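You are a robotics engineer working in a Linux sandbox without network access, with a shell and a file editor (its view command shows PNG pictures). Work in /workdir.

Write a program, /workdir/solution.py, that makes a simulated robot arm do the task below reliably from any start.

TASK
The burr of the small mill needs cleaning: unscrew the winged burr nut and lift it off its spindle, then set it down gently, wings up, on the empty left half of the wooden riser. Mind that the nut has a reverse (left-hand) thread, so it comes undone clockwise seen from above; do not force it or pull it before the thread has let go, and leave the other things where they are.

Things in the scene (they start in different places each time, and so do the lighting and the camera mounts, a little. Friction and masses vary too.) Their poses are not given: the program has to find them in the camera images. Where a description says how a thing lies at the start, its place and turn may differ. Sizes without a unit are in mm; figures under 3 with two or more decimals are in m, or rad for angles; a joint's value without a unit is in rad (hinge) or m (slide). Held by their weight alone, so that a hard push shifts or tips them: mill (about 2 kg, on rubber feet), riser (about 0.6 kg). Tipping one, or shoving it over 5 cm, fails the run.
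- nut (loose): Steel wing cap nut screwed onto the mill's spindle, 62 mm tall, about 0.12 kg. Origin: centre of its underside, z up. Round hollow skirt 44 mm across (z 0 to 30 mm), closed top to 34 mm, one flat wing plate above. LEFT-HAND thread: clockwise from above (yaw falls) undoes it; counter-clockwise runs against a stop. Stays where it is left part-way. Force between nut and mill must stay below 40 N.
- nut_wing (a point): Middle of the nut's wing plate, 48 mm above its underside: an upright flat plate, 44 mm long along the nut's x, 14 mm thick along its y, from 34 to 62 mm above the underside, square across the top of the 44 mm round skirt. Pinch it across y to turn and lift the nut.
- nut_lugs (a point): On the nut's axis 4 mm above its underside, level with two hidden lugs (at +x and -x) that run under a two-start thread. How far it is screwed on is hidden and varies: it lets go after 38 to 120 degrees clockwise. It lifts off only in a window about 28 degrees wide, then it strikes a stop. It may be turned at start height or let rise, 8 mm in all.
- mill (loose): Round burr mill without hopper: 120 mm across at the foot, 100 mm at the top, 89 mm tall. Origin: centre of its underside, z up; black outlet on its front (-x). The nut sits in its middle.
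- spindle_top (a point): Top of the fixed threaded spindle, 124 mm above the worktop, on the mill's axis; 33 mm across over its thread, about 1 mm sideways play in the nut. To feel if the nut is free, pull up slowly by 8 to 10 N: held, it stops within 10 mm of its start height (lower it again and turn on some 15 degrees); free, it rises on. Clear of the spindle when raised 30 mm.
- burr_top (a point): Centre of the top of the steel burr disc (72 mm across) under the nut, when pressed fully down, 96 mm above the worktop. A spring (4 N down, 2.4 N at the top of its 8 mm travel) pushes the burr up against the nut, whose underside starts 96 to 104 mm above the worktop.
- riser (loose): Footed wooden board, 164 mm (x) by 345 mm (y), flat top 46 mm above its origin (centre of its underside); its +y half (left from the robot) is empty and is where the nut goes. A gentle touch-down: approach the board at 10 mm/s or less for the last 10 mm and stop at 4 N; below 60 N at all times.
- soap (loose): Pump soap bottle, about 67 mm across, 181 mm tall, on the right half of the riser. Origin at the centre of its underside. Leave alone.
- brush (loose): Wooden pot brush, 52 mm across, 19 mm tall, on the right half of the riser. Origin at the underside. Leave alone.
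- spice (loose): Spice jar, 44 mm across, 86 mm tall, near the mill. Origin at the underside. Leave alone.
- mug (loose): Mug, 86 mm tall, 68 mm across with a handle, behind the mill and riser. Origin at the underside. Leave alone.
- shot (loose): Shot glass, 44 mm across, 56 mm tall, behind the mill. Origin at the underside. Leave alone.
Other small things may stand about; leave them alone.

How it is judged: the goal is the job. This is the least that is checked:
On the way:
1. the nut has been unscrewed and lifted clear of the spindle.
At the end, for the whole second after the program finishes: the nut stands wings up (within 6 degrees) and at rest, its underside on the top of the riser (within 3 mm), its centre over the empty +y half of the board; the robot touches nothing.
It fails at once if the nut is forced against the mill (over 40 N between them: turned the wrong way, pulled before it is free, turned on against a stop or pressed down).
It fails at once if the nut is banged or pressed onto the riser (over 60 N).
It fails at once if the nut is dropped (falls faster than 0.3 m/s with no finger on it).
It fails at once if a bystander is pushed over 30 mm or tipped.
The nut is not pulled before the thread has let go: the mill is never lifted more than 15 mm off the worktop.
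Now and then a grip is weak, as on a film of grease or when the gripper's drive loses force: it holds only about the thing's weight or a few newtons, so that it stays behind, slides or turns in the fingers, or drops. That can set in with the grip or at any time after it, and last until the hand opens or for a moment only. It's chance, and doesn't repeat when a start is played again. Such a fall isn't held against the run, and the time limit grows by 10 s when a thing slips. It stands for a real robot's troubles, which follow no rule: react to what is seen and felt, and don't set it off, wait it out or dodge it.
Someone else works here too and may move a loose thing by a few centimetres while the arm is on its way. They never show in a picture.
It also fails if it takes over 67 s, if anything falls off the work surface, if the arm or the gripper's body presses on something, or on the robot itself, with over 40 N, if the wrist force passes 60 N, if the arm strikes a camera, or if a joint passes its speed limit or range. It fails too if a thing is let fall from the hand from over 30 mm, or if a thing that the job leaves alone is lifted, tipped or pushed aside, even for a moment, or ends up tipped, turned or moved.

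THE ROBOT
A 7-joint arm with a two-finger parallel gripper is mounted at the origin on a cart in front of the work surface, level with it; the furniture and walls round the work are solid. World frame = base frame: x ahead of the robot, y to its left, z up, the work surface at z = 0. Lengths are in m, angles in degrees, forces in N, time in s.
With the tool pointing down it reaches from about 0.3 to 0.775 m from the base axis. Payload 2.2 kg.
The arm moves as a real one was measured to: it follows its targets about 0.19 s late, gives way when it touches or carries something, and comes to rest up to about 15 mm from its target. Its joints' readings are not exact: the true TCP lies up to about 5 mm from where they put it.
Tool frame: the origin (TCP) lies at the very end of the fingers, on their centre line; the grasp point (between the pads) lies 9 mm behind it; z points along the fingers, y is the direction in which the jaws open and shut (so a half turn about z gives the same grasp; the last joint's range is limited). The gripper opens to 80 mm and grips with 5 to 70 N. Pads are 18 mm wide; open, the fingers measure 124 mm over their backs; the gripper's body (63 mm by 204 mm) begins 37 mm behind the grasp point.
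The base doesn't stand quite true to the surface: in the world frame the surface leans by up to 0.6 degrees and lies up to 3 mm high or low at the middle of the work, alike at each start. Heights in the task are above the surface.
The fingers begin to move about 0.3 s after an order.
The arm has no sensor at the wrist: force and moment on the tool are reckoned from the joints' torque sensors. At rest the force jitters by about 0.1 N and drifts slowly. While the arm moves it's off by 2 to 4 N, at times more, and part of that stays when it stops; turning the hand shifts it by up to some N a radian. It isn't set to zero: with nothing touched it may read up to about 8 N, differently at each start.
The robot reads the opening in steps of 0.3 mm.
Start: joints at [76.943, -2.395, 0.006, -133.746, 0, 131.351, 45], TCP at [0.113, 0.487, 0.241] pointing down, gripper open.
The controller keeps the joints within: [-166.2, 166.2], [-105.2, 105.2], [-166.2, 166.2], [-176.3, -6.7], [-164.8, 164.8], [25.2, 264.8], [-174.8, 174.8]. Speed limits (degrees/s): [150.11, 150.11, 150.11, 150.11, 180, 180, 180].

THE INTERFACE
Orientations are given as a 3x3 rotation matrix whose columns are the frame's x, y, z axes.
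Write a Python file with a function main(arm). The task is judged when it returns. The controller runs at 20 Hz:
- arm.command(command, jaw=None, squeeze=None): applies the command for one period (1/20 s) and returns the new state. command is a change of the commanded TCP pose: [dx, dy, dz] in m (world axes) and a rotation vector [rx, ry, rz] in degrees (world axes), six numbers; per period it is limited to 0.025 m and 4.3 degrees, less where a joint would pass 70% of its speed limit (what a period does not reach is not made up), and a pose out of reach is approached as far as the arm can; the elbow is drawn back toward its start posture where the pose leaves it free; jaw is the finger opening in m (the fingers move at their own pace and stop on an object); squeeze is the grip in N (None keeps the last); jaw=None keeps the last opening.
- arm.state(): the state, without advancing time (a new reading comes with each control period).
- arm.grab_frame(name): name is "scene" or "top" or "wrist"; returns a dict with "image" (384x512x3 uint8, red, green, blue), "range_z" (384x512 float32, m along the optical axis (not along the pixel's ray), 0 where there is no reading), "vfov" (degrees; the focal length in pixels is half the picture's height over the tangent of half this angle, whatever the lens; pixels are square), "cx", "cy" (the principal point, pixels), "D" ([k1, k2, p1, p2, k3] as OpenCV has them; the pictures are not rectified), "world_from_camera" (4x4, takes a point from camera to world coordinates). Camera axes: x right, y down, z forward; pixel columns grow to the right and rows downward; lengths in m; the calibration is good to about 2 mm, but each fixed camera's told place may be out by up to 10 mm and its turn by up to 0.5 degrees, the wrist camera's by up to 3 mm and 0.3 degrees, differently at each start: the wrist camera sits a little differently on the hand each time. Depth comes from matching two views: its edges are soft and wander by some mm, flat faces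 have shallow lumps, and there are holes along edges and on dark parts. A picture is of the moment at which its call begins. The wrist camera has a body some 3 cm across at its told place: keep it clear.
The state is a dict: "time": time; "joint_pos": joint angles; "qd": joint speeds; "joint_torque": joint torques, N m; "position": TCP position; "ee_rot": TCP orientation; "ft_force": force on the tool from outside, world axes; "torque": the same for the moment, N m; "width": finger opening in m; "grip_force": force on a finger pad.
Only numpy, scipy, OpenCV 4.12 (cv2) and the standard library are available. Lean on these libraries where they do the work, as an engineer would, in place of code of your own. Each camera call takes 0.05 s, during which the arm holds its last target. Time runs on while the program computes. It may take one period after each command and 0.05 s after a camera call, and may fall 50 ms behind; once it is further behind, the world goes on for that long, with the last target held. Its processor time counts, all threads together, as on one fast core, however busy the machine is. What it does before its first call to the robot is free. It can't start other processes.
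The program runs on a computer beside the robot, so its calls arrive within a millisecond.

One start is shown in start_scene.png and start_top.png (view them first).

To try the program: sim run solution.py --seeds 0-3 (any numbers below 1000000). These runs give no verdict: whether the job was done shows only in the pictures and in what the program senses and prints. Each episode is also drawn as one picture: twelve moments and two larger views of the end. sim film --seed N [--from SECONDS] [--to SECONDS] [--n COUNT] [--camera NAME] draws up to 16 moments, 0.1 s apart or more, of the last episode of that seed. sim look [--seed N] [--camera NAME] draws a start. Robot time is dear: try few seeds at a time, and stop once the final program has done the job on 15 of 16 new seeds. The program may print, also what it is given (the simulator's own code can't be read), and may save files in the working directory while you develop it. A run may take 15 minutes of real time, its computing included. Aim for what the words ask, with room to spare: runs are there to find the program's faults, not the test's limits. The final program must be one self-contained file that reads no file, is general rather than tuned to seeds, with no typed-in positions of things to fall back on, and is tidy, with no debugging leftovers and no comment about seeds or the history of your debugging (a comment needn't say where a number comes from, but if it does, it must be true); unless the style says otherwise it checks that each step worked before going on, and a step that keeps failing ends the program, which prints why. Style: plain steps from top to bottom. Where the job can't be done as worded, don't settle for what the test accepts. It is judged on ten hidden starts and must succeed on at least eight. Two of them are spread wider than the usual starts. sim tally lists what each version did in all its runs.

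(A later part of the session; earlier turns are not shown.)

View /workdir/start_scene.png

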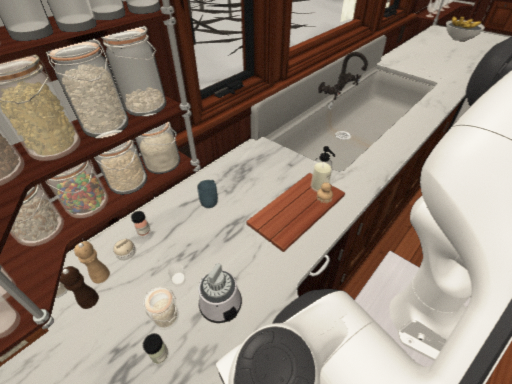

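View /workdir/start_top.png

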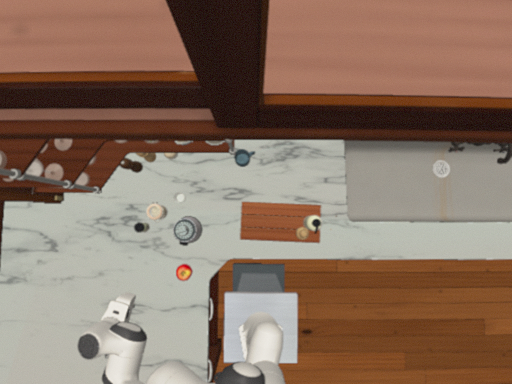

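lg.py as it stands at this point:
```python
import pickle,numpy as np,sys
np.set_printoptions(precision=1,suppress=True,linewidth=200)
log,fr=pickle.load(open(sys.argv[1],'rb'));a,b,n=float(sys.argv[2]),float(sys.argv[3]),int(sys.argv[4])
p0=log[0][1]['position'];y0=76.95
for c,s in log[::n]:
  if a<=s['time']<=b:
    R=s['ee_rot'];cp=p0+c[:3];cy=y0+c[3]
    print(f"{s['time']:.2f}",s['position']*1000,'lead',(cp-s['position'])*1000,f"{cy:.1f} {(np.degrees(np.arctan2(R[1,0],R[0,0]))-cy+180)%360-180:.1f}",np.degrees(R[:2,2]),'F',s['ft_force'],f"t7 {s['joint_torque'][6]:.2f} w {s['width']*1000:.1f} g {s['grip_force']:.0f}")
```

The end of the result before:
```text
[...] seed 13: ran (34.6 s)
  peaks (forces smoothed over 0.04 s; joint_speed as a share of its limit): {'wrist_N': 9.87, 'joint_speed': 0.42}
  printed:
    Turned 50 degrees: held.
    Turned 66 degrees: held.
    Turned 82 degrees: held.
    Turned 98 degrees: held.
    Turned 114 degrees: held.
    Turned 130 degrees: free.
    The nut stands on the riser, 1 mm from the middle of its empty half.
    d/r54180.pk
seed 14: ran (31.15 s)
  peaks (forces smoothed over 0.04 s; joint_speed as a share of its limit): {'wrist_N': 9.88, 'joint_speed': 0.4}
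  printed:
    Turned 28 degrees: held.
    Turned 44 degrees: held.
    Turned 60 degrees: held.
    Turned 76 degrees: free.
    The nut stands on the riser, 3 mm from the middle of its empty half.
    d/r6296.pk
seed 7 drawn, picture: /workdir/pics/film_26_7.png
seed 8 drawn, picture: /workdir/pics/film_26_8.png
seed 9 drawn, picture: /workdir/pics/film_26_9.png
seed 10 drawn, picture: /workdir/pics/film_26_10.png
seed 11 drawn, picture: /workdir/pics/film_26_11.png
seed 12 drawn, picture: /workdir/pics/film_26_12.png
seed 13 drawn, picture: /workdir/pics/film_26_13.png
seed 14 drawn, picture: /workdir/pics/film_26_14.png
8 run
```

```bash
cd /workdir; python3 lg.py d/r64251.pk 8.5 20 3 | cut -c1-130; echo; python3 lg.py d/r6296.pk 6 11 1|cut -c1-130
cat > lag.py <<'E'
import pickle,numpy as np,glob
for n in glob.glob('d/r*.pk'):
    log,fr=pickle.load(open(n,'rb'));L=[]
    for (c0,_),(c,s) in zip(log,log[1:]):
        if abs(c[3]-c0[3]+1.5)<1e-6:
            R=s['ee_rot'];L.append((np.degrees(np.arctan2(R[1,0],R[0,0]))-76.95-c[3]+180)%360-180)
    q=np.array([s['joint_pos'] for _,s in log])
    print(n,round(max(L),2),q[:,6].min().round(),q[:,6].max().round(),min(s['position'][2] for _,s in log).round(4))
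E
python3 lag.py
```

View /workdir/pics/film_26_14.png

```text
8.60 [407.2 293.4 138.4] lead [-5.6 -2.3  0.8] 54.1 6.5 [-0.7 -0.2] F [-2.3  1.2 -2.1] t7 0.50 w 13.9 g 40
8.75 [407.4 293.2 138.4] lead [-5.9 -2.1  0.7] 49.6 6.5 [-0.6 -0.2] F [-4.3  1.3 -2.2] t7 0.62 w 13.9 g 40
8.90 [407.5 293.  138.5] lead [-6.  -1.9  0.7] 47.1 4.5 [-0.6 -0.3] F [-2.6  1.3 -1.1] t7 0.48 w 13.9 g 40
9.05 [407.4 293.1 138.4] lead [-5.9 -2.   0.7] 47.1 1.7 [-0.6 -0.3] F [-3.1  0.1 -0.5] t7 0.43 w 13.9 g 40
9.25 [407.5 293.1 138.6] lead [-6.  -2.   5.1] 47.1 0.8 [-0.6 -0.3] F [-3.4 -0.1 -0.7] t7 0.48 w 13.9 g 40
9.40 [408.  293.5 140.3] lead [-6.4 -2.4  7.9] 47.1 0.7 [-0.5 -0.1] F [-3.5  0.5 -1.3] t7 0.52 w 13.9 g 40
9.55 [407.6 293.3 141. ] lead [-6.1 -2.2 11.6] 47.1 0.6 [-0.4 -0.1] F [-3.6  1.6 -5.5] t7 0.54 w 13.9 g 40
9.70 [407.5 293.2 141.3] lead [-6.  -2.1 15.8] 47.1 0.5 [-0.4 -0.1] F [-3.6  2.2 -7.3] t7 0.52 w 13.9 g 40
9.85 [407.3 293.2 141.5] lead [-5.8 -2.1 18.7] 47.1 0.5 [-0.4 -0.1] F [-3.   2.7 -9.3] t7 0.54 w 13.9 g 40
10.05 [407.3 293.2 141.6] lead [-5.7 -2.1 17.4] 47.1 0.4 [-0.4 -0.1] F [ -3.2   2.6 -10.2] t7 0.57 w 13.9 g 40
10.20 [407.1 293.2 141.5] lead [-5.6 -2.  10. ] 47.1 0.4 [-0.4 -0.1] F [-2.6  2.1 -7.6] t7 0.53 w 13.9 g 40
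10.35 [406.6 293.  141.2] lead [-5.1 -1.9  2. ] 47.1 0.4 [-0.5 -0.1] F [-2.5  2.2 -2.8] t7 0.51 w 13.9 g 40
10.50 [406.2 292.9 140.9] lead [-4.7 -1.8 -1.7] 47.1 0.4 [-0.5 -0.1] F [-2.3  2.6 -0.4] t7 0.50 w 13.9 g 40
10.65 [406.1 292.8 140.7] lead [-4.6 -1.7 -1.5] 47.1 0.4 [-0.5 -0.1] F [-2.3  2.4 -0.1] t7 0.50 w 13.9 g 40
10.80 [406.1 292.7 140.7] lead [-4.6 -1.6 -1.5] 42.6 4.4 [-0.6 -0.1] F [-2.1  2.1 -0.4] t7 0.65 w 13.9 g 40
10.95 [406.  292.7 140.6] lead [-4.5 -1.6 -1.4] 38.1 5.9 [-0.6 -0.1] F [-2.   1.2 -0. ] t7 0.53 w 13.9 g 40
11.10 [406.  292.7 140.6] lead [-4.5 -1.6 -1.4] 33.6 6.3 [-0.6 -0.1] F [-1.7  1.2 -1.1] t7 0.49 w 13.9 g 40
11.25 [406.  292.7 140.6] lead [-4.5 -1.6 -1.4] 31.1 4.4 [-0.6 -0.1] F [-1.3  1.2 -1.5] t7 0.41 w 13.9 g 40
11.40 [406.  292.8 140.6] lead [-4.5 -1.7 -1.5] 31.1 1.6 [-0.6 -0.1] F [-0.4  1.4 -2. ] t7 0.36 w 13.9 g 40
11.60 [406.  292.8 140.6] lead [-4.5 -1.7  3.1] 31.1 0.8 [-0.6 -0.1] F [-0.4  1.1 -2.1] t7 0.39 w 13.9 g 40
11.75 [406.1 292.8 140.9] lead [-4.6 -1.7  7.3] 31.1 0.6 [-0.5 -0.1] F [-1.   0.3 -2.3] t7 0.40 w 13.9 g 10
11.90 [406.7 293.3 142.8] lead [-5.1 -2.2  9.8] 31.1 0.5 [-0.4  0.1] F [-1.   0.1 -3.5] t7 0.41 w 13.9 g 10
12.05 [407.8 293.8 146.1] lead [-6.3 -2.7 11. ] 31.1 0.5 [-0.1  0.3] F [-1.7  0.8 -2.8] t7 0.46 w 13.9 g 10
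12.20 [408.4 294.2 150.2] lead [-6.9 -3.1 11.4] 31.1 0.4 [0.1 0.5] F [-1.7  0.2 -2.6] t7 0.44 w 13.9 g 10
12.35 [408.1 294.1 154.4] lead [-6.6 -3.  11.7] 31.1 0.4 [0.1 0.6] F [  1.1   1.2 -11.6] t7 0.38 w 13.6 g 40
12.50 [407.8 293.4 154.3] lead [-6.3 -2.3 15.3] 31.1 0.4 [-0.   0.5] F [ 0.5  1.6 -7.7] t7 0.43 w 13.6 g 40
12.70 [407.6 293.3 154.5] lead [-6.1 -2.2 15.3] 31.1 0.4 [-0.1  0.5] F [  1.8   2.1 -10.9] t7 0.42 w 13.6 g 40
12.85 [407.6 293.3 154.5] lead [-6.1 -2.1  1.8] 31.1 0.4 [-0.1  0.5] F [  2.    2.4 -10.3] t7 0.42 w 13.6 g 40
13.00 [407.5 293.1 154.1] lead [-5.9 -2.   0.3] 31.1 0.4 [-0.1  0.5] F [ 1.8  2.9 -6.1] t7 0.43 w 13.6 g 40
13.20 [407.4 293.1 154.1] lead [-5.9 -1.9  0.2] 31.1 0.3 [-0.2  0.5] F [ 1.9  3.  -6. ] t7 0.44 w 13.6 g 40
13.35 [407.5 293.1 154.1] lead [-5.9 -1.9  0. ] 31.1 0.3 [-0.2  0.5] F [ 1.8  2.9 -6. ] t7 0.45 w 13.6 g 40
13.50 [407.5 293.1 154.1] lead [-5.9 -2.   0. ] 31.1 0.3 [-0.2  0.5] F [ 1.9  2.9 -5.9] t7 0.44 w 13.6 g 40
13.65 [407.5 293.1 154.1] lead [-5.9 -2.   0. ] 31.1 0.3 [-0.2  0.5] F [ 1.8  3.  -6. ] t7 0.45 w 13.6 g 40
13.80 [407.1 293.3 154. ] lead [-5.6 -2.2  0.1] 31.1 0.4 [-0.2  0.5] F [-1.2  1.6 -2.6] t7 0.45 w 19.8 g 0
13.95 [406.6 294.  154. ] lead [-5.1 -2.9  0.1] 31.1 0.4 [-0.2  0.5] F [-1.2  1.5 -2.9] t7 0.44 w 34.2 g 0
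14.10 [406.5 294.1 154. ] lead [-5.  -3.   0.1] 31.1 0.4 [-0.2  0.5] F [-1.2  1.4 -2.8] t7 0.45 w 39.8 g 0
14.25 [406.6 294.  154. ] lead [-5.1 -2.9  0.1] 31.1 0.4 [-0.2  0.5] F [-1.1  1.6 -2.5] t7 0.45 w 40.1 g 0
14.40 [406.6 294.  154. ] lead [-5.1 -2.9 11.5] 31.1 0.4 [-0.2  0.5] F [-1.3  1.7 -2.5] t7 0.46 w 40.1 g 0
14.55 [406.8 294.3 157.4] lead [-5.3 -3.1 27.1] 31.1 0.4 [-0.1  0.6] F [-1.3  0.4 -3.4] t7 0.43 w 40.1 g 0
14.70 [406.4 294.3 171.2] lead [-4.9 -3.2 18.9] 31.1 0.4 [-0.1  0.7] F [-1.7  1.3  0.7] t7 0.45 w 40.1 g 0
14.85 [406.4 294.5 185.4] lead [-4.9 -3.4  4.7] 31.1 0.4 [0.1 1. ] F [-2.6  2.1 -0.3] t7 0.52 w 40.1 g 0
15.00 [406.5 294.5 189.7] lead [-5.  -3.4  0.5] 31.1 0.4 [0.3 1.1] F [-2.9  2.2 -1.1] t7 0.55 w 40.1 g 0
15.15 [406.3 294.3 189.6] lead [-4.6 -3.5 20.1] 31.1 0.4 [0.2 1. ] F [-2.6  2.6 -1.2] t7 0.55 w 40.1 g 0
15.30 [405.4 293.5 196.8] lead [-3.7 -2.9 23.7] 31.1 0.5 [-0.2  0.7] F [-2.3  2.  -2.1] t7 0.50 w 40.1 g 0
15.45 [406.3 294.1 212.7] lead [-4.7 -3.5  7.8] 31.1 0.4 [-0.   0.9] F [-3.1  1.4 -1.3] t7 0.54 w 40.1 g 0
15.60 [406.2 293.9 219.5] lead [-4.6 -3.3  1. ] 31.1 0.4 [0.2 1.1] F [-2.5  2.3 -2.3] t7 0.54 w 40.1 g 0
15.80 [406.1 293.8 219.8] lead [-4.5 -4.  -8.9] 30.9 0.7 [0.2 1.1] F [-1.8  2.1 -2.5] t7 0.50 w 40.1 g 0
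15.95 [404.8 292.3 216.9] lead [ -3.  -4. -24.] 30.4 0.9 [-0.1  0.9] F [-0.9  4.   0.1] t7 0.54 w 40.1 g 0
16.10 [402.5 289.  204.9] lead [ -0.8  -1.6 -21.6] 30.2 0.8 [-0.6  0.5] F [-0.8  2.6 -0.6] t7 0.47 w 40.1 g 0
16.25 [401.8 287.1 190.8] lead [-0.1  0.4 -7.5] 30.2 0.5 [-0.9  0.2] F [-2.3  1.4 -0.3] t7 0.51 w 40.1 g 0
16.40 [401.8 286.7 185.4] lead [-0.1  0.7 -2.1] 30.2 0.4 [-1.1  0. ] F [-1.   2.4 -0.4] t7 0.48 w 40.1 g 0
16.60 [401.8 286.9 185.2] lead [ 0.1  0.7 -3.6] 30.1 0.4 [-1.1  0. ] F [-1.5  2.1 -0.3] t7 0.50 w 40.1 g 0
16.75 [402.  287.2 185.3] lead [  0.4   1.2 -11.2] 30.0 0.5 [-1.   0.1] F [-1.9  1.8 -0.4] t7 0.49 w 40.1 g 0
16.90 [402.9 288.  182.3] lead [  0.3   1.5 -19. ] 29.9 0.6 [-0.9  0.2] F [-2.8  2.8  0.4] t7 0.57 w 40.1 g 0
17.05 [403.6 288.8 173.2] lead [  0.5   1.9 -21.3] 29.8 0.6 [-0.7  0.2] F [-2.7  1.7  0.8] t7 0.52 w 40.1 g 0
17.20 [404.2 289.5 161. ] lead [  0.5   2.  -18. ] 29.6 0.6 [-0.7  0.1] F [-2.4 -0.4  0. ] t7 0.43 w 40.1 g 0
17.35 [404.6 290.1 149.9] lead [  0.4   1.8 -10.5] 29.6 0.5 [-0.8 -0. ] F [-3.9  1.  -1.9] t7 0.54 w 40.1 g 0
17.50 [404.6 290.2 143.2] lead [ 0.5  1.7 -3.9] 29.6 0.5 [-0.9 -0.1] F [-2.1  1.  -2.3] t7 0.46 w 40.1 g 0
17.65 [404.4 290.2 141.9] lead [ 0.6  1.7 -2.5] 29.6 0.4 [-0.9 -0.1] F [-0.1  1.2 -1.7] t7 0.40 w 40.1 g 0
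17.80 [404.5 290.2 141.9] lead [ 0.5  1.6 -2.6] 29.6 0.4 [-0.9 -0.1] F [-0.2  1.1 -1.9] t7 0.40 w 40.1 g 0
17.95 [404.5 290.2 141.9] lead [ 0.5  1.7 -2.5] 29.6 0.4 [-0.9 -0.1] F [-0.2  1.1 -2. ] t7 0.39 w 40.1 g 0
18.10 [404.5 290.2 141.9] lead [ 0.5  1.6 -2.6] 29.6 0.4 [-0.9 -0.1] F [-0.2  1.  -2. ] t7 0.40 w 33.9 g 0
18.25 [404.5 290.2 141.9] lead [ 0.5  1.7 -2.6] 29.6 0.4 [-0.9 -0.1] F [-0.1  1.  -2.1] t7 0.39 w 19.5 g 0
18.40 [404.5 290.3 141.9] lead [ 0.5  1.6 -2.6] 29.6 0.4 [-0.9 -0.1] F [-0.2  0.7 -2.1] t7 0.39 w 13.9 g 40
18.60 [404.5 290.3 141.9] lead [ 0.5  1.6 -2.6] 29.6 0.4 [-0.9 -0.1] F [-0.2  0.7 -2.1] t7 0.37 w 13.9 g 40
18.80 [404.5 290.3 141.9] lead [ 0.5  1.6 -1.1] 29.6 0.4 [-0.9 -0.1] F [-0.2  0.8 -2.1] t7 0.38 w 13.9 g 40
18.95 [404.5 290.3 141.9] lead [0.5 1.6 3.4] 29.6 0.4 [-0.9 -0.1] F [-0.2  0.8 -2.1] t7 0.39 w 13.9 g 40
19.10 [405.  290.6 142.4] lead [0.1 1.2 7.5] 29.6 0.4 [-0.9 -0.1] F [-0.9  0.3 -2.7] t7 0.39 w 13.9 g 40
19.25 [405.6 291.2 143.7] lead [-0.6  0.6 10.7] 29.6 0.4 [-0.7  0. ] F [ 0.1  0.7 -6.8] t7 0.36 w 13.9 g 40
19.40 [405.6 291.4 143.8] lead [-0.5  0.5 15.1] 29.6 0.4 [-0.7  0. ] F [-0.2  0.7 -8.4] t7 0.36 w 13.9 g 40
19.55 [405.6 291.4 144. ] lead [-0.6  0.5 18.3] 29.6 0.4 [-0.7  0.1] F [ -0.4   0.5 -10.4] t7 0.37 w 13.9 g 40
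19.75 [405.6 291.4 144.1] lead [-0.6  0.5 19.1] 29.6 0.4 [-0.7  0.1] F [  0.1   0.6 -12.3] t7 0.35 w 13.9 g 40
19.90 [405.6 291.4 144.1] lead [-0.6  0.5 13.3] 29.6 0.4 [-0.7  0.1] F [  0.2   0.6 -12.2] t7 0.35 w 13.9 g 40

6.00 [634.5 228.7 144.2] lead [-0.8 -0.6 -6.6] 142.7 -0.3 [-0.7  0.2] F [ 2.9 -0.5  0.7] t7 0.32 w 40.1 g 0
6.05 [634.4 228.6 143.7] lead [-0.7 -0.5 -6.1] 142.7 -0.3 [-0.7  0.2] F [ 3.3 -0.6  0.9] t7 0.37 w 40.1 g 0
6.10 [634.2 228.6 143.2] lead [-0.5 -0.5 -5.6] 142.7 -0.3 [-0.7  0.2] F [ 3.1 -0.2  1.1] t7 0.35 w 40.1 g 0
6.15 [634.2 228.6 142.8] lead [-0.4 -0.5 -5.2] 142.7 -0.2 [-0.7  0.2] F [ 3.2 -0.3  0.9] t7 0.36 w 40.1 g 0
6.20 [634.1 228.6 142.6] lead [-0.4 -0.5 -5. ] 142.7 -0.2 [-0.7  0.2] F [3.3 0.1 0.9] t7 0.37 w 40.1 g 0
6.25 [634.1 228.6 142.4] lead [-0.3 -0.5 -4.8] 142.7 -0.2 [-0.7  0.2] F [3.2 0.3 1.1] t7 0.36 w 40.1 g 0
6.30 [634.1 228.5 142.3] lead [-0.4 -0.4 -4.7] 142.7 -0.2 [-0.7  0.2] F [2.9 0.2 1.3] t7 0.35 w 40.1 g 0
6.35 [634.1 228.6 142.4] lead [-0.4 -0.5 -4.8] 142.7 -0.2 [-0.7  0.2] F [2.8 0.2 1.4] t7 0.34 w 40.1 g 0
6.40 [634.1 228.5 142.3] lead [-0.4 -0.5 -4.7] 142.7 -0.1 [-0.7  0.2] F [2.8 0.1 1.1] t7 0.36 w 40.1 g 0
6.45 [634.1 228.5 142.3] lead [-0.4 -0.4 -4.7] 142.7 -0.1 [-0.7  0.2] F [2.8 0.2 1.1] t7 0.36 w 40.1 g 0
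6.50 [634.1 228.5 142.3] lead [-0.4 -0.4 -4.7] 142.7 -0.1 [-0.7  0.2] F [2.8 0.  1.1] t7 0.35 w 40.1 g 0
6.55 [634.1 228.5 142.3] lead [-0.4 -0.4 -4.7] 142.7 -0.1 [-0.7  0.2] F [2.8 0.1 1.1] t7 0.38 w 40.1 g 0
6.60 [634.1 228.4 142.3] lead [-0.4 -0.4 -4.7] 142.7 -0.1 [-0.7  0.2] F [2.7 0.1 1.1] t7 0.37 w 40.1 g 0
6.65 [634.1 228.4 142.3] lead [-0.4 -0.4 -4.7] 142.7 -0.1 [-0.7  0.2] F [2.8 0.3 1.3] t7 0.38 w 37.8 g 0
6.70 [634.1 228.5 142.3] lead [-0.4 -0.4 -4.7] 142.7 -0.1 [-0.7  0.2] F [2.8 0.4 1.2] t7 0.38 w 33.9 g 0
6.75 [634.1 228.5 142.3] lead [-0.4 -0.4 -4.7] 142.7 -0.0 [-0.7  0.2] F [2.7 0.5 1.2] t7 0.39 w 29.2 g 0
6.80 [634.1 228.5 142.3] lead [-0.4 -0.4 -4.7] 142.7 -0.0 [-0.7  0.2] F [2.8 0.4 1.1] t7 0.40 w 24.2 g 0
6.85 [634.2 228.4 142.3] lead [-0.4 -0.4 -4.7] 142.7 -0.0 [-0.7  0.2] F [2.7 0.3 1. ] t7 0.39 w 19.5 g 0
6.90 [634.1 228.4 142.2] lead [-0.4 -0.4 -4.6] 142.7 -0.0 [-0.7  0.2] F [2.6 0.5 0.8] t7 0.38 w 14.5 g 1
6.95 [634.2 228.4 142.3] lead [-0.5 -0.3 -4.7] 142.7 0.0 [-0.7  0.2] F [2.4 0.2 1. ] t7 0.38 w 13.9 g 40
7.00 [634.2 228.5 142.3] lead [-0.5 -0.4 -4.7] 142.7 0.0 [-0.7  0.2] F [2.3 0.1 1.2] t7 0.38 w 13.9 g 40
7.05 [634.2 228.5 142.2] lead [-0.4 -0.4 -4.6] 142.7 0.0 [-0.7  0.2] F [2.4 0.1 0.8] t7 0.40 w 13.9 g 40
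7.15 [634.2 228.4 142.3] lead [-0.5 -0.4 -4.7] 141.2 1.6 [-0.7  0.2] F [ 2.3 -0.1  1.1] t7 0.40 w 13.9 g 40
7.20 [634.2 228.4 142.3] lead [-0.5 -0.3 -4.7] 139.7 3.0 [-0.7  0.2] F [ 2.3 -0.1  1. ] t7 0.72 w 13.9 g 40
7.25 [634.2 228.3 142.2] lead [-0.5 -0.3 -4.6] 138.2 4.2 [-0.7  0.2] F [2.1 0.1 0.9] t7 0.72 w 13.9 g 40
7.30 [634.2 228.4 142.2] lead [-0.5 -0.3 -4.6] 136.7 5.0 [-0.7  0.2] F [2.4 0.4 1.4] t7 0.70 w 13.9 g 40
7.35 [634.2 228.4 142.2] lead [-0.5 -0.3 -4.6] 135.2 5.5 [-0.7  0.2] F [2.4 0.2 0.9] t7 0.68 w 13.9 g 40
7.40 [634.2 228.4 142.2] lead [-0.5 -0.3 -4.6] 133.7 5.8 [-0.7  0.2] F [1.5 0.7 1.1] t7 0.55 w 13.9 g 40
7.45 [634.2 228.4 142.2] lead [-0.5 -0.3 -4.6] 132.2 6.1 [-0.7  0.2] F [1.5 0.5 0.3] t7 0.56 w 13.9 g 40
7.50 [634.2 228.3 142.2] lead [-0.5 -0.3 -4.6] 130.7 6.3 [-0.7  0.2] F [ 1.6  1.  -0. ] t7 0.53 w 13.9 g 40
7.55 [634.2 228.3 142.3] lead [-0.5 -0.3 -4.7] 129.2 6.4 [-0.7  0.2] F [ 0.6  1.1 -0. ] t7 0.43 w 13.9 g 40
7.60 [634.2 228.2 142.2] lead [-0.5 -0.2 -4.6] 127.7 6.5 [-0.7  0.2] F [0.4 1.3 0.3] t7 0.41 w 13.9 g 40
7.65 [634.3 228.1 142.3] lead [-0.6  0.  -4.7] 126.2 6.5 [-0.7  0.2] F [ 0.2  0.7 -0.7] t7 0.41 w 13.9 g 40
7.70 [634.4 227.7 142.2] lead [-0.7  0.4 -4.6] 124.7 6.6 [-0.7  0.2] F [ 1.4  0.7 -1.4] t7 0.49 w 13.9 g 40
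7.75 [634.6 227.4 142.3] lead [-0.9  0.7 -4.7] 123.2 6.6 [-0.7  0.1] F [ 0.8  1.8 -0.3] t7 0.41 w 13.9 g 40
7.80 [634.6 227.2 142.3] lead [-0.9  0.9 -4.7] 121.7 6.7 [-0.7  0. ] F [-0.8  0.9 -0.9] t7 0.40 w 13.9 g 40
7.85 [634.5 227.3 142.3] lead [-0.8  0.8 -4.7] 120.2 6.7 [-0.7 -0. ] F [0.3 1.  0.4] t7 0.45 w 13.9 g 40
7.90 [634.5 227.5 142.3] lead [-0.7  0.6 -4.7] 118.7 6.8 [-0.6 -0.1] F [0.3 1.1 1.4] t7 0.42 w 13.9 g 40
7.95 [634.5 227.5 142.3] lead [-0.7  0.6 -4.7] 117.2 6.8 [-0.6 -0.2] F [1.3 1.3 0.8] t7 0.50 w 13.9 g 40
8.00 [634.5 227.5 142.4] lead [-0.7  0.5 -4.8] 115.7 6.9 [-0.6 -0.3] F [2.1 2.1 0.3] t7 0.49 w 13.9 g 40
8.05 [634.4 227.6 142.4] lead [-0.7  0.4 -4.8] 114.2 6.9 [-0.5 -0.3] F [2.1 1.9 0.1] t7 0.50 w 13.9 g 40
8.10 [634.4 227.7 142.4] lead [-0.7  0.4 -4.8] 112.7 6.9 [-0.5 -0.3] F [1.5 2.4 1. ] t7 0.42 w 13.9 g 40
8.15 [634.4 227.7 142.5] lead [-0.7  0.4 -4.9] 111.2 6.9 [-0.5 -0.3] F [1.2 2.9 1.5] t7 0.35 w 13.9 g 40
8.20 [634.4 227.7 142.5] lead [-0.7  0.4 -4.9] 109.7 6.9 [-0.5 -0.3] F [1.9 3.3 0.7] t7 0.37 w 13.9 g 40
8.25 [634.3 227.8 142.4] lead [-0.5  0.3 -4.8] 108.2 7.0 [-0.5 -0.3] F [-3.8  1.7  0.7] t7 0.61 w 13.9 g 40
8.30 [633.6 228.3 142. ] lead [ 0.1 -0.2 -4.4] 106.7 7.1 [-0.6 -0.3] F [-1.5  2.5  1.3] t7 0.46 w 13.9 g 40
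8.35 [633.1 228.6 141.6] lead [ 0.6 -0.6 -4. ] 105.2 7.2 [-0.6 -0.4] F [-3.8  2.5  2.7] t7 0.38 w 13.9 g 40
8.40 [632.6 229.  141.3] lead [ 1.1 -0.9 -3.7] 103.7 7.3 [-0.7 -0.4] F [-3.3  1.3  2.6] t7 0.53 w 13.9 g 40
8.45 [632.2 229.3 141. ] lead [ 1.6 -1.2 -3.4] 102.2 7.4 [-0.7 -0.4] F [-3.9  2.2  2.4] t7 0.56 w 13.9 g 40
8.50 [631.9 229.6 140.9] lead [ 1.8 -1.5 -3.3] 100.7 7.6 [-0.7 -0.5] F [-4.5  2.2  3.4] t7 0.77 w 13.9 g 40
8.55 [631.7 229.8 140.8] lead [ 2.  -1.7 -3.2] 99.2 7.8 [-0.7 -0.6] F [-5.6  1.1  3. ] t7 0.93 w 13.9 g 40
8.60 [631.6 230.  140.8] lead [ 2.2 -1.9 -3.2] 103.2 2.5 [-0.7 -0.7] F [-5.1  1.2  3. ] t7 0.95 w 13.9 g 40
8.65 [631.4 230.2 140.7] lead [ 2.4 -2.1 -3.1] 103.9 0.7 [-0.6 -0.7] F [-4.4 -0.1  3.1] t7 0.23 w 13.9 g 40
8.70 [631.3 230.  140.7] lead [ 2.4 -1.9 -3.1] 105.7 -1.3 [-0.6 -0.8] F [-6.9 -0.4  4.5] t7 0.14 w 13.9 g 40
8.75 [631.3 229.9 140.7] lead [ 2.4 -1.8 -3.1] 108.1 -3.7 [-0.6 -0.8] F [-6.9 -1.5  4.6] t7 -0.39 w 13.9 g 40
8.80 [631.3 229.6 140.6] lead [ 2.4 -1.5 -3. ] 110.8 -6.2 [-0.7 -0.8] F [-7.9 -2.5  4.3] t7 -0.84 w 13.9 g 40
8.85 [631.4 228.7 140.6] lead [ 2.3 -0.7 -3. ] 113.2 -7.9 [-0.7 -0.8] F [-7.3  0.4  2.8] t7 -1.04 w 13.9 g 40
8.90 [631.6 228.6 140.5] lead [ 2.1 -0.5 -2.9] 115.0 -8.3 [-0.7 -0.7] F [-4.6  0.2  0.7] t7 -0.89 w 13.9 g 40
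8.95 [632.  228.5 140.5] lead [ 1.7 -0.4 -2.9] 115.7 -7.3 [-0.6 -0.5] F [-1.2  1.7 -0.5] t7 -0.66 w 13.9 g 40
9.05 [632.7 228.3 140.5] lead [ 1.  -0.2 -1.4] 115.7 -4.0 [-0.6 -0.2] F [1.8 1.1 0.9] t7 -0.16 w 13.9 g 40
9.10 [632.9 228.  140.5] lead [0.8 0.1 0.1] 115.7 -2.9 [-0.6 -0.1] F [1.8 0.9 1. ] t7 -0.18 w 13.9 g 40
9.15 [633.1 227.8 140.5] lead [0.6 0.2 1.6] 115.7 -2.3 [-0.6 -0. ] F [2.2 1.2 0.5] t7 -0.25 w 13.9 g 40
9.20 [633.2 227.7 140.5] lead [0.5 0.3 3.1] 115.7 -1.9 [-0.6  0. ] F [1.9 1.2 0.4] t7 -0.29 w 13.9 g 40
9.25 [633.4 227.8 140.7] lead [0.3 0.3 4.4] 115.7 -1.6 [-0.6  0. ] F [1.5 0.5 0.9] t7 -0.27 w 13.9 g 40
9.30 [633.6 227.8 140.9] lead [0.2 0.2 5.7] 115.7 -1.4 [-0.5  0. ] F [0.7 0.4 1.1] t7 -0.32 w 13.9 g 40
9.35 [633.7 228.  141.4] lead [-0.   0.1  6.7] 115.7 -1.3 [-0.5  0. ] F [0.3 0.4 0.2] t7 -0.36 w 13.9 g 40
9.40 [633.9 228.2 142.1] lead [-0.2 -0.1  7.5] 115.7 -1.2 [-0.4  0. ] F [ 0.3 -0.  -0.4] t7 -0.30 w 13.9 g 40
9.45 [634.1 228.4 143. ] lead [-0.4 -0.3  8.1] 115.7 -1.1 [-0.4  0.1] F [ 0.1 -0.6 -0.4] t7 -0.22 w 13.9 g 40
9.50 [634.2 228.8 143.8] lead [-0.5 -0.7  8.8] 115.7 -1.1 [-0.3  0.1] F [-0.8 -0.6 -0.4] t7 -0.25 w 13.9 g 40
9.55 [634.4 229.  144.4] lead [-0.6 -0.9  9.7] 115.7 -1.0 [-0.2  0.1] F [-0.9 -0.6 -3.9] t7 -0.27 w 13.9 g 40
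9.60 [634.3 228.9 144.4] lead [-0.6 -0.9 11.2] 115.7 -1.0 [-0.2  0.1] F [-0.7 -0.3 -3.3] t7 -0.28 w 13.9 g 40
9.65 [634.4 228.9 144.4] lead [-0.7 -0.8 12.7] 115.7 -1.0 [-0.2  0.1] F [-0.7 -0.3 -3.4] t7 -0.28 w 13.9 g 40
9.70 [634.4 228.9 144.5] lead [-0.7 -0.8 14.1] 115.7 -1.0 [-0.2  0.1] F [-0.8 -0.3 -4. ] t7 -0.28 w 13.9 g 40
9.75 [634.4 228.9 144.6] lead [-0.7 -0.8 15.5] 115.7 -0.9 [-0.2  0.1] F [-0.8 -0.1 -4.5] t7 -0.29 w 13.9 g 40
9.80 [634.4 228.8 144.6] lead [-0.7 -0.8 17. ] 115.7 -0.9 [-0.2  0.1] F [-1.  -0.2 -5.6] t7 -0.29 w 13.9 g 40
9.85 [634.5 228.9 144.7] lead [-0.7 -0.8 18.1] 115.7 -0.9 [-0.2  0.1] F [-0.9 -0.3 -6.3] t7 -0.27 w 13.9 g 40
9.90 [634.5 228.8 144.8] lead [-0.8 -0.8 19.1] 115.7 -0.9 [-0.2  0.1] F [-1.1 -0.3 -7. ] t7 -0.27 w 13.9 g 40
9.95 [634.5 228.9 144.8] lead [-0.8 -0.8 19.8] 115.7 -0.9 [-0.2  0.1] F [-0.9 -0.2 -7.5] t7 -0.27 w 13.9 g 40
10.00 [634.5 228.8 144.9] lead [-0.8 -0.8 20.4] 115.7 -0.9 [-0.2  0.1] F [-0.7  0.3 -7.9] t7 -0.30 w 13.9 g 40
10.10 [634.5 228.8 144.9] lead [-0.7 -0.7 20. ] 115.7 -0.8 [-0.2  0.1] F [-0.2  0.3 -8.6] t7 -0.27 w 13.9 g 40
10.15 [634.4 228.8 144.9] lead [-0.7 -0.7 18.9] 115.7 -0.8 [-0.2  0.1] F [-0.4  0.2 -8.4] t7 -0.27 w 13.9 g 40
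10.20 [634.5 228.8 144.9] lead [-0.7 -0.7 17.1] 115.7 -0.8 [-0.2  0.1] F [-0.4  0.1 -8.3] t7 -0.25 w 13.9 g 40
10.25 [634.5 228.8 144.9] lead [-0.8 -0.7 14.9] 115.7 -0.8 [-0.2  0.2] F [-0.4  0.1 -8. ] t7 -0.24 w 13.9 g 40
10.30 [634.5 228.8 144.9] lead [-0.7 -0.7 12.3] 115.7 -0.8 [-0.2  0.2] F [-0.4  0.1 -8. ] t7 -0.24 w 13.9 g 40
10.35 [634.5 228.8 144.9] lead [-0.8 -0.7  9.5] 115.7 -0.8 [-0.2  0.2] F [-0.4 -0.  -7.8] t7 -0.24 w 13.9 g 40
10.40 [634.4 228.8 144.8] lead [-0.7 -0.7  6.6] 115.7 -0.8 [-0.3  0.2] F [-0.   0.1 -7.1] t7 -0.23 w 13.9 g 40
10.45 [634.3 228.7 144.7] lead [-0.6 -0.6  3.8] 115.7 -0.8 [-0.3  0.2] F [ 0.6  0.3 -6.5] t7 -0.21 w 13.9 g 40
10.50 [634.3 228.7 144.6] lead [-0.6 -0.6  1. ] 115.7 -0.8 [-0.3  0.2] F [ 0.8  0.4 -5.4] t7 -0.21 w 13.9 g 40
10.55 [634.2 228.7 144.5] lead [-0.5 -0.6 -1.4] 115.7 -0.8 [-0.3  0.2] F [ 0.8  0.3 -3.6] t7 -0.19 w 13.9 g 40
10.60 [634.2 228.7 144.4] lead [-0.5 -0.6 -3.5] 115.7 -0.8 [-0.3  0.2] F [ 1.   0.3 -2.4] t7 -0.18 w 13.9 g 40
10.65 [634.2 228.7 144.2] lead [-0.4 -0.6 -5. ] 115.7 -0.7 [-0.3  0.2] F [ 1.   0.6 -1.3] t7 -0.20 w 13.9 g 40
10.70 [634.1 228.7 144. ] lead [-0.4 -0.6 -6. ] 115.7 -0.7 [-0.3  0.2] F [ 0.9  0.5 -0.5] t7 -0.18 w 13.9 g 40
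10.75 [634.1 228.6 143.8] lead [-0.3 -0.5 -6.2] 115.7 -0.7 [-0.4  0.2] F [ 0.9  0.7 -0.1] t7 -0.19 w 13.9 g 40
10.80 [634.  228.6 143.6] lead [-0.3 -0.6 -6. ] 115.7 -0.7 [-0.4  0.2] F [0.7 1.  0.1] t7 -0.24 w 13.9 g 40
10.85 [633.9 228.6 143.3] lead [-0.2 -0.5 -5.7] 115.7 -0.7 [-0.4  0.2] F [1.1 1.  0.2] t7 -0.20 w 13.9 g 40
10.90 [633.9 228.6 143.1] lead [-0.1 -0.5 -5.5] 115.7 -0.7 [-0.4  0.1] F [1.3 1.3 0.7] t7 -0.20 w 13.9 g 40
10.95 [633.8 228.6 142.9] lead [-0.1 -0.5 -5.3] 114.2 0.8 [-0.4  0.1] F [1.7 1.5 1. ] t7 -0.19 w 13.9 g 40
11.00 [633.8 228.5 142.8] lead [-0.1 -0.4 -5.2] 112.7 2.3 [-0.4  0.1] F [1.6 1.7 0.8] t7 0.23 w 13.9 g 40
d/r82075.pk 6.96 -86.0 45.0 0.0885
d/r94241.pk 6.55 -67.0 45.0 0.0848
d/r21792.pk 6.54 -88.0 45.0 0.0803
d/r86962.pk 6.58 -66.0 46.0 0.0806
d/r54180.pk 6.69 -66.0 78.0 0.0891
d/r46346.pk 6.47 -65.0 65.0 0.0866
d/r82435.pk 6.92 -68.0 51.0 0.0908
d/r58374.pk 6.52 -64.0 45.0 0.0863
d/r54131.pk 6.33 -89.0 45.0 0.1366
d/r94783.pk 6.59 -62.0 57.0 0.0871
d/r6296.pk 7.83 -79.0 45.0 0.0867
d/r70050.pk 6.98 -68.0 45.0 0.0858
d/r63845.pk 6.89 -69.0 45.0 0.0877
d/r67694.pk 6.57 -74.0 45.0 0.0891
d/r64251.pk 6.52 -62.0 98.0 0.0864
```

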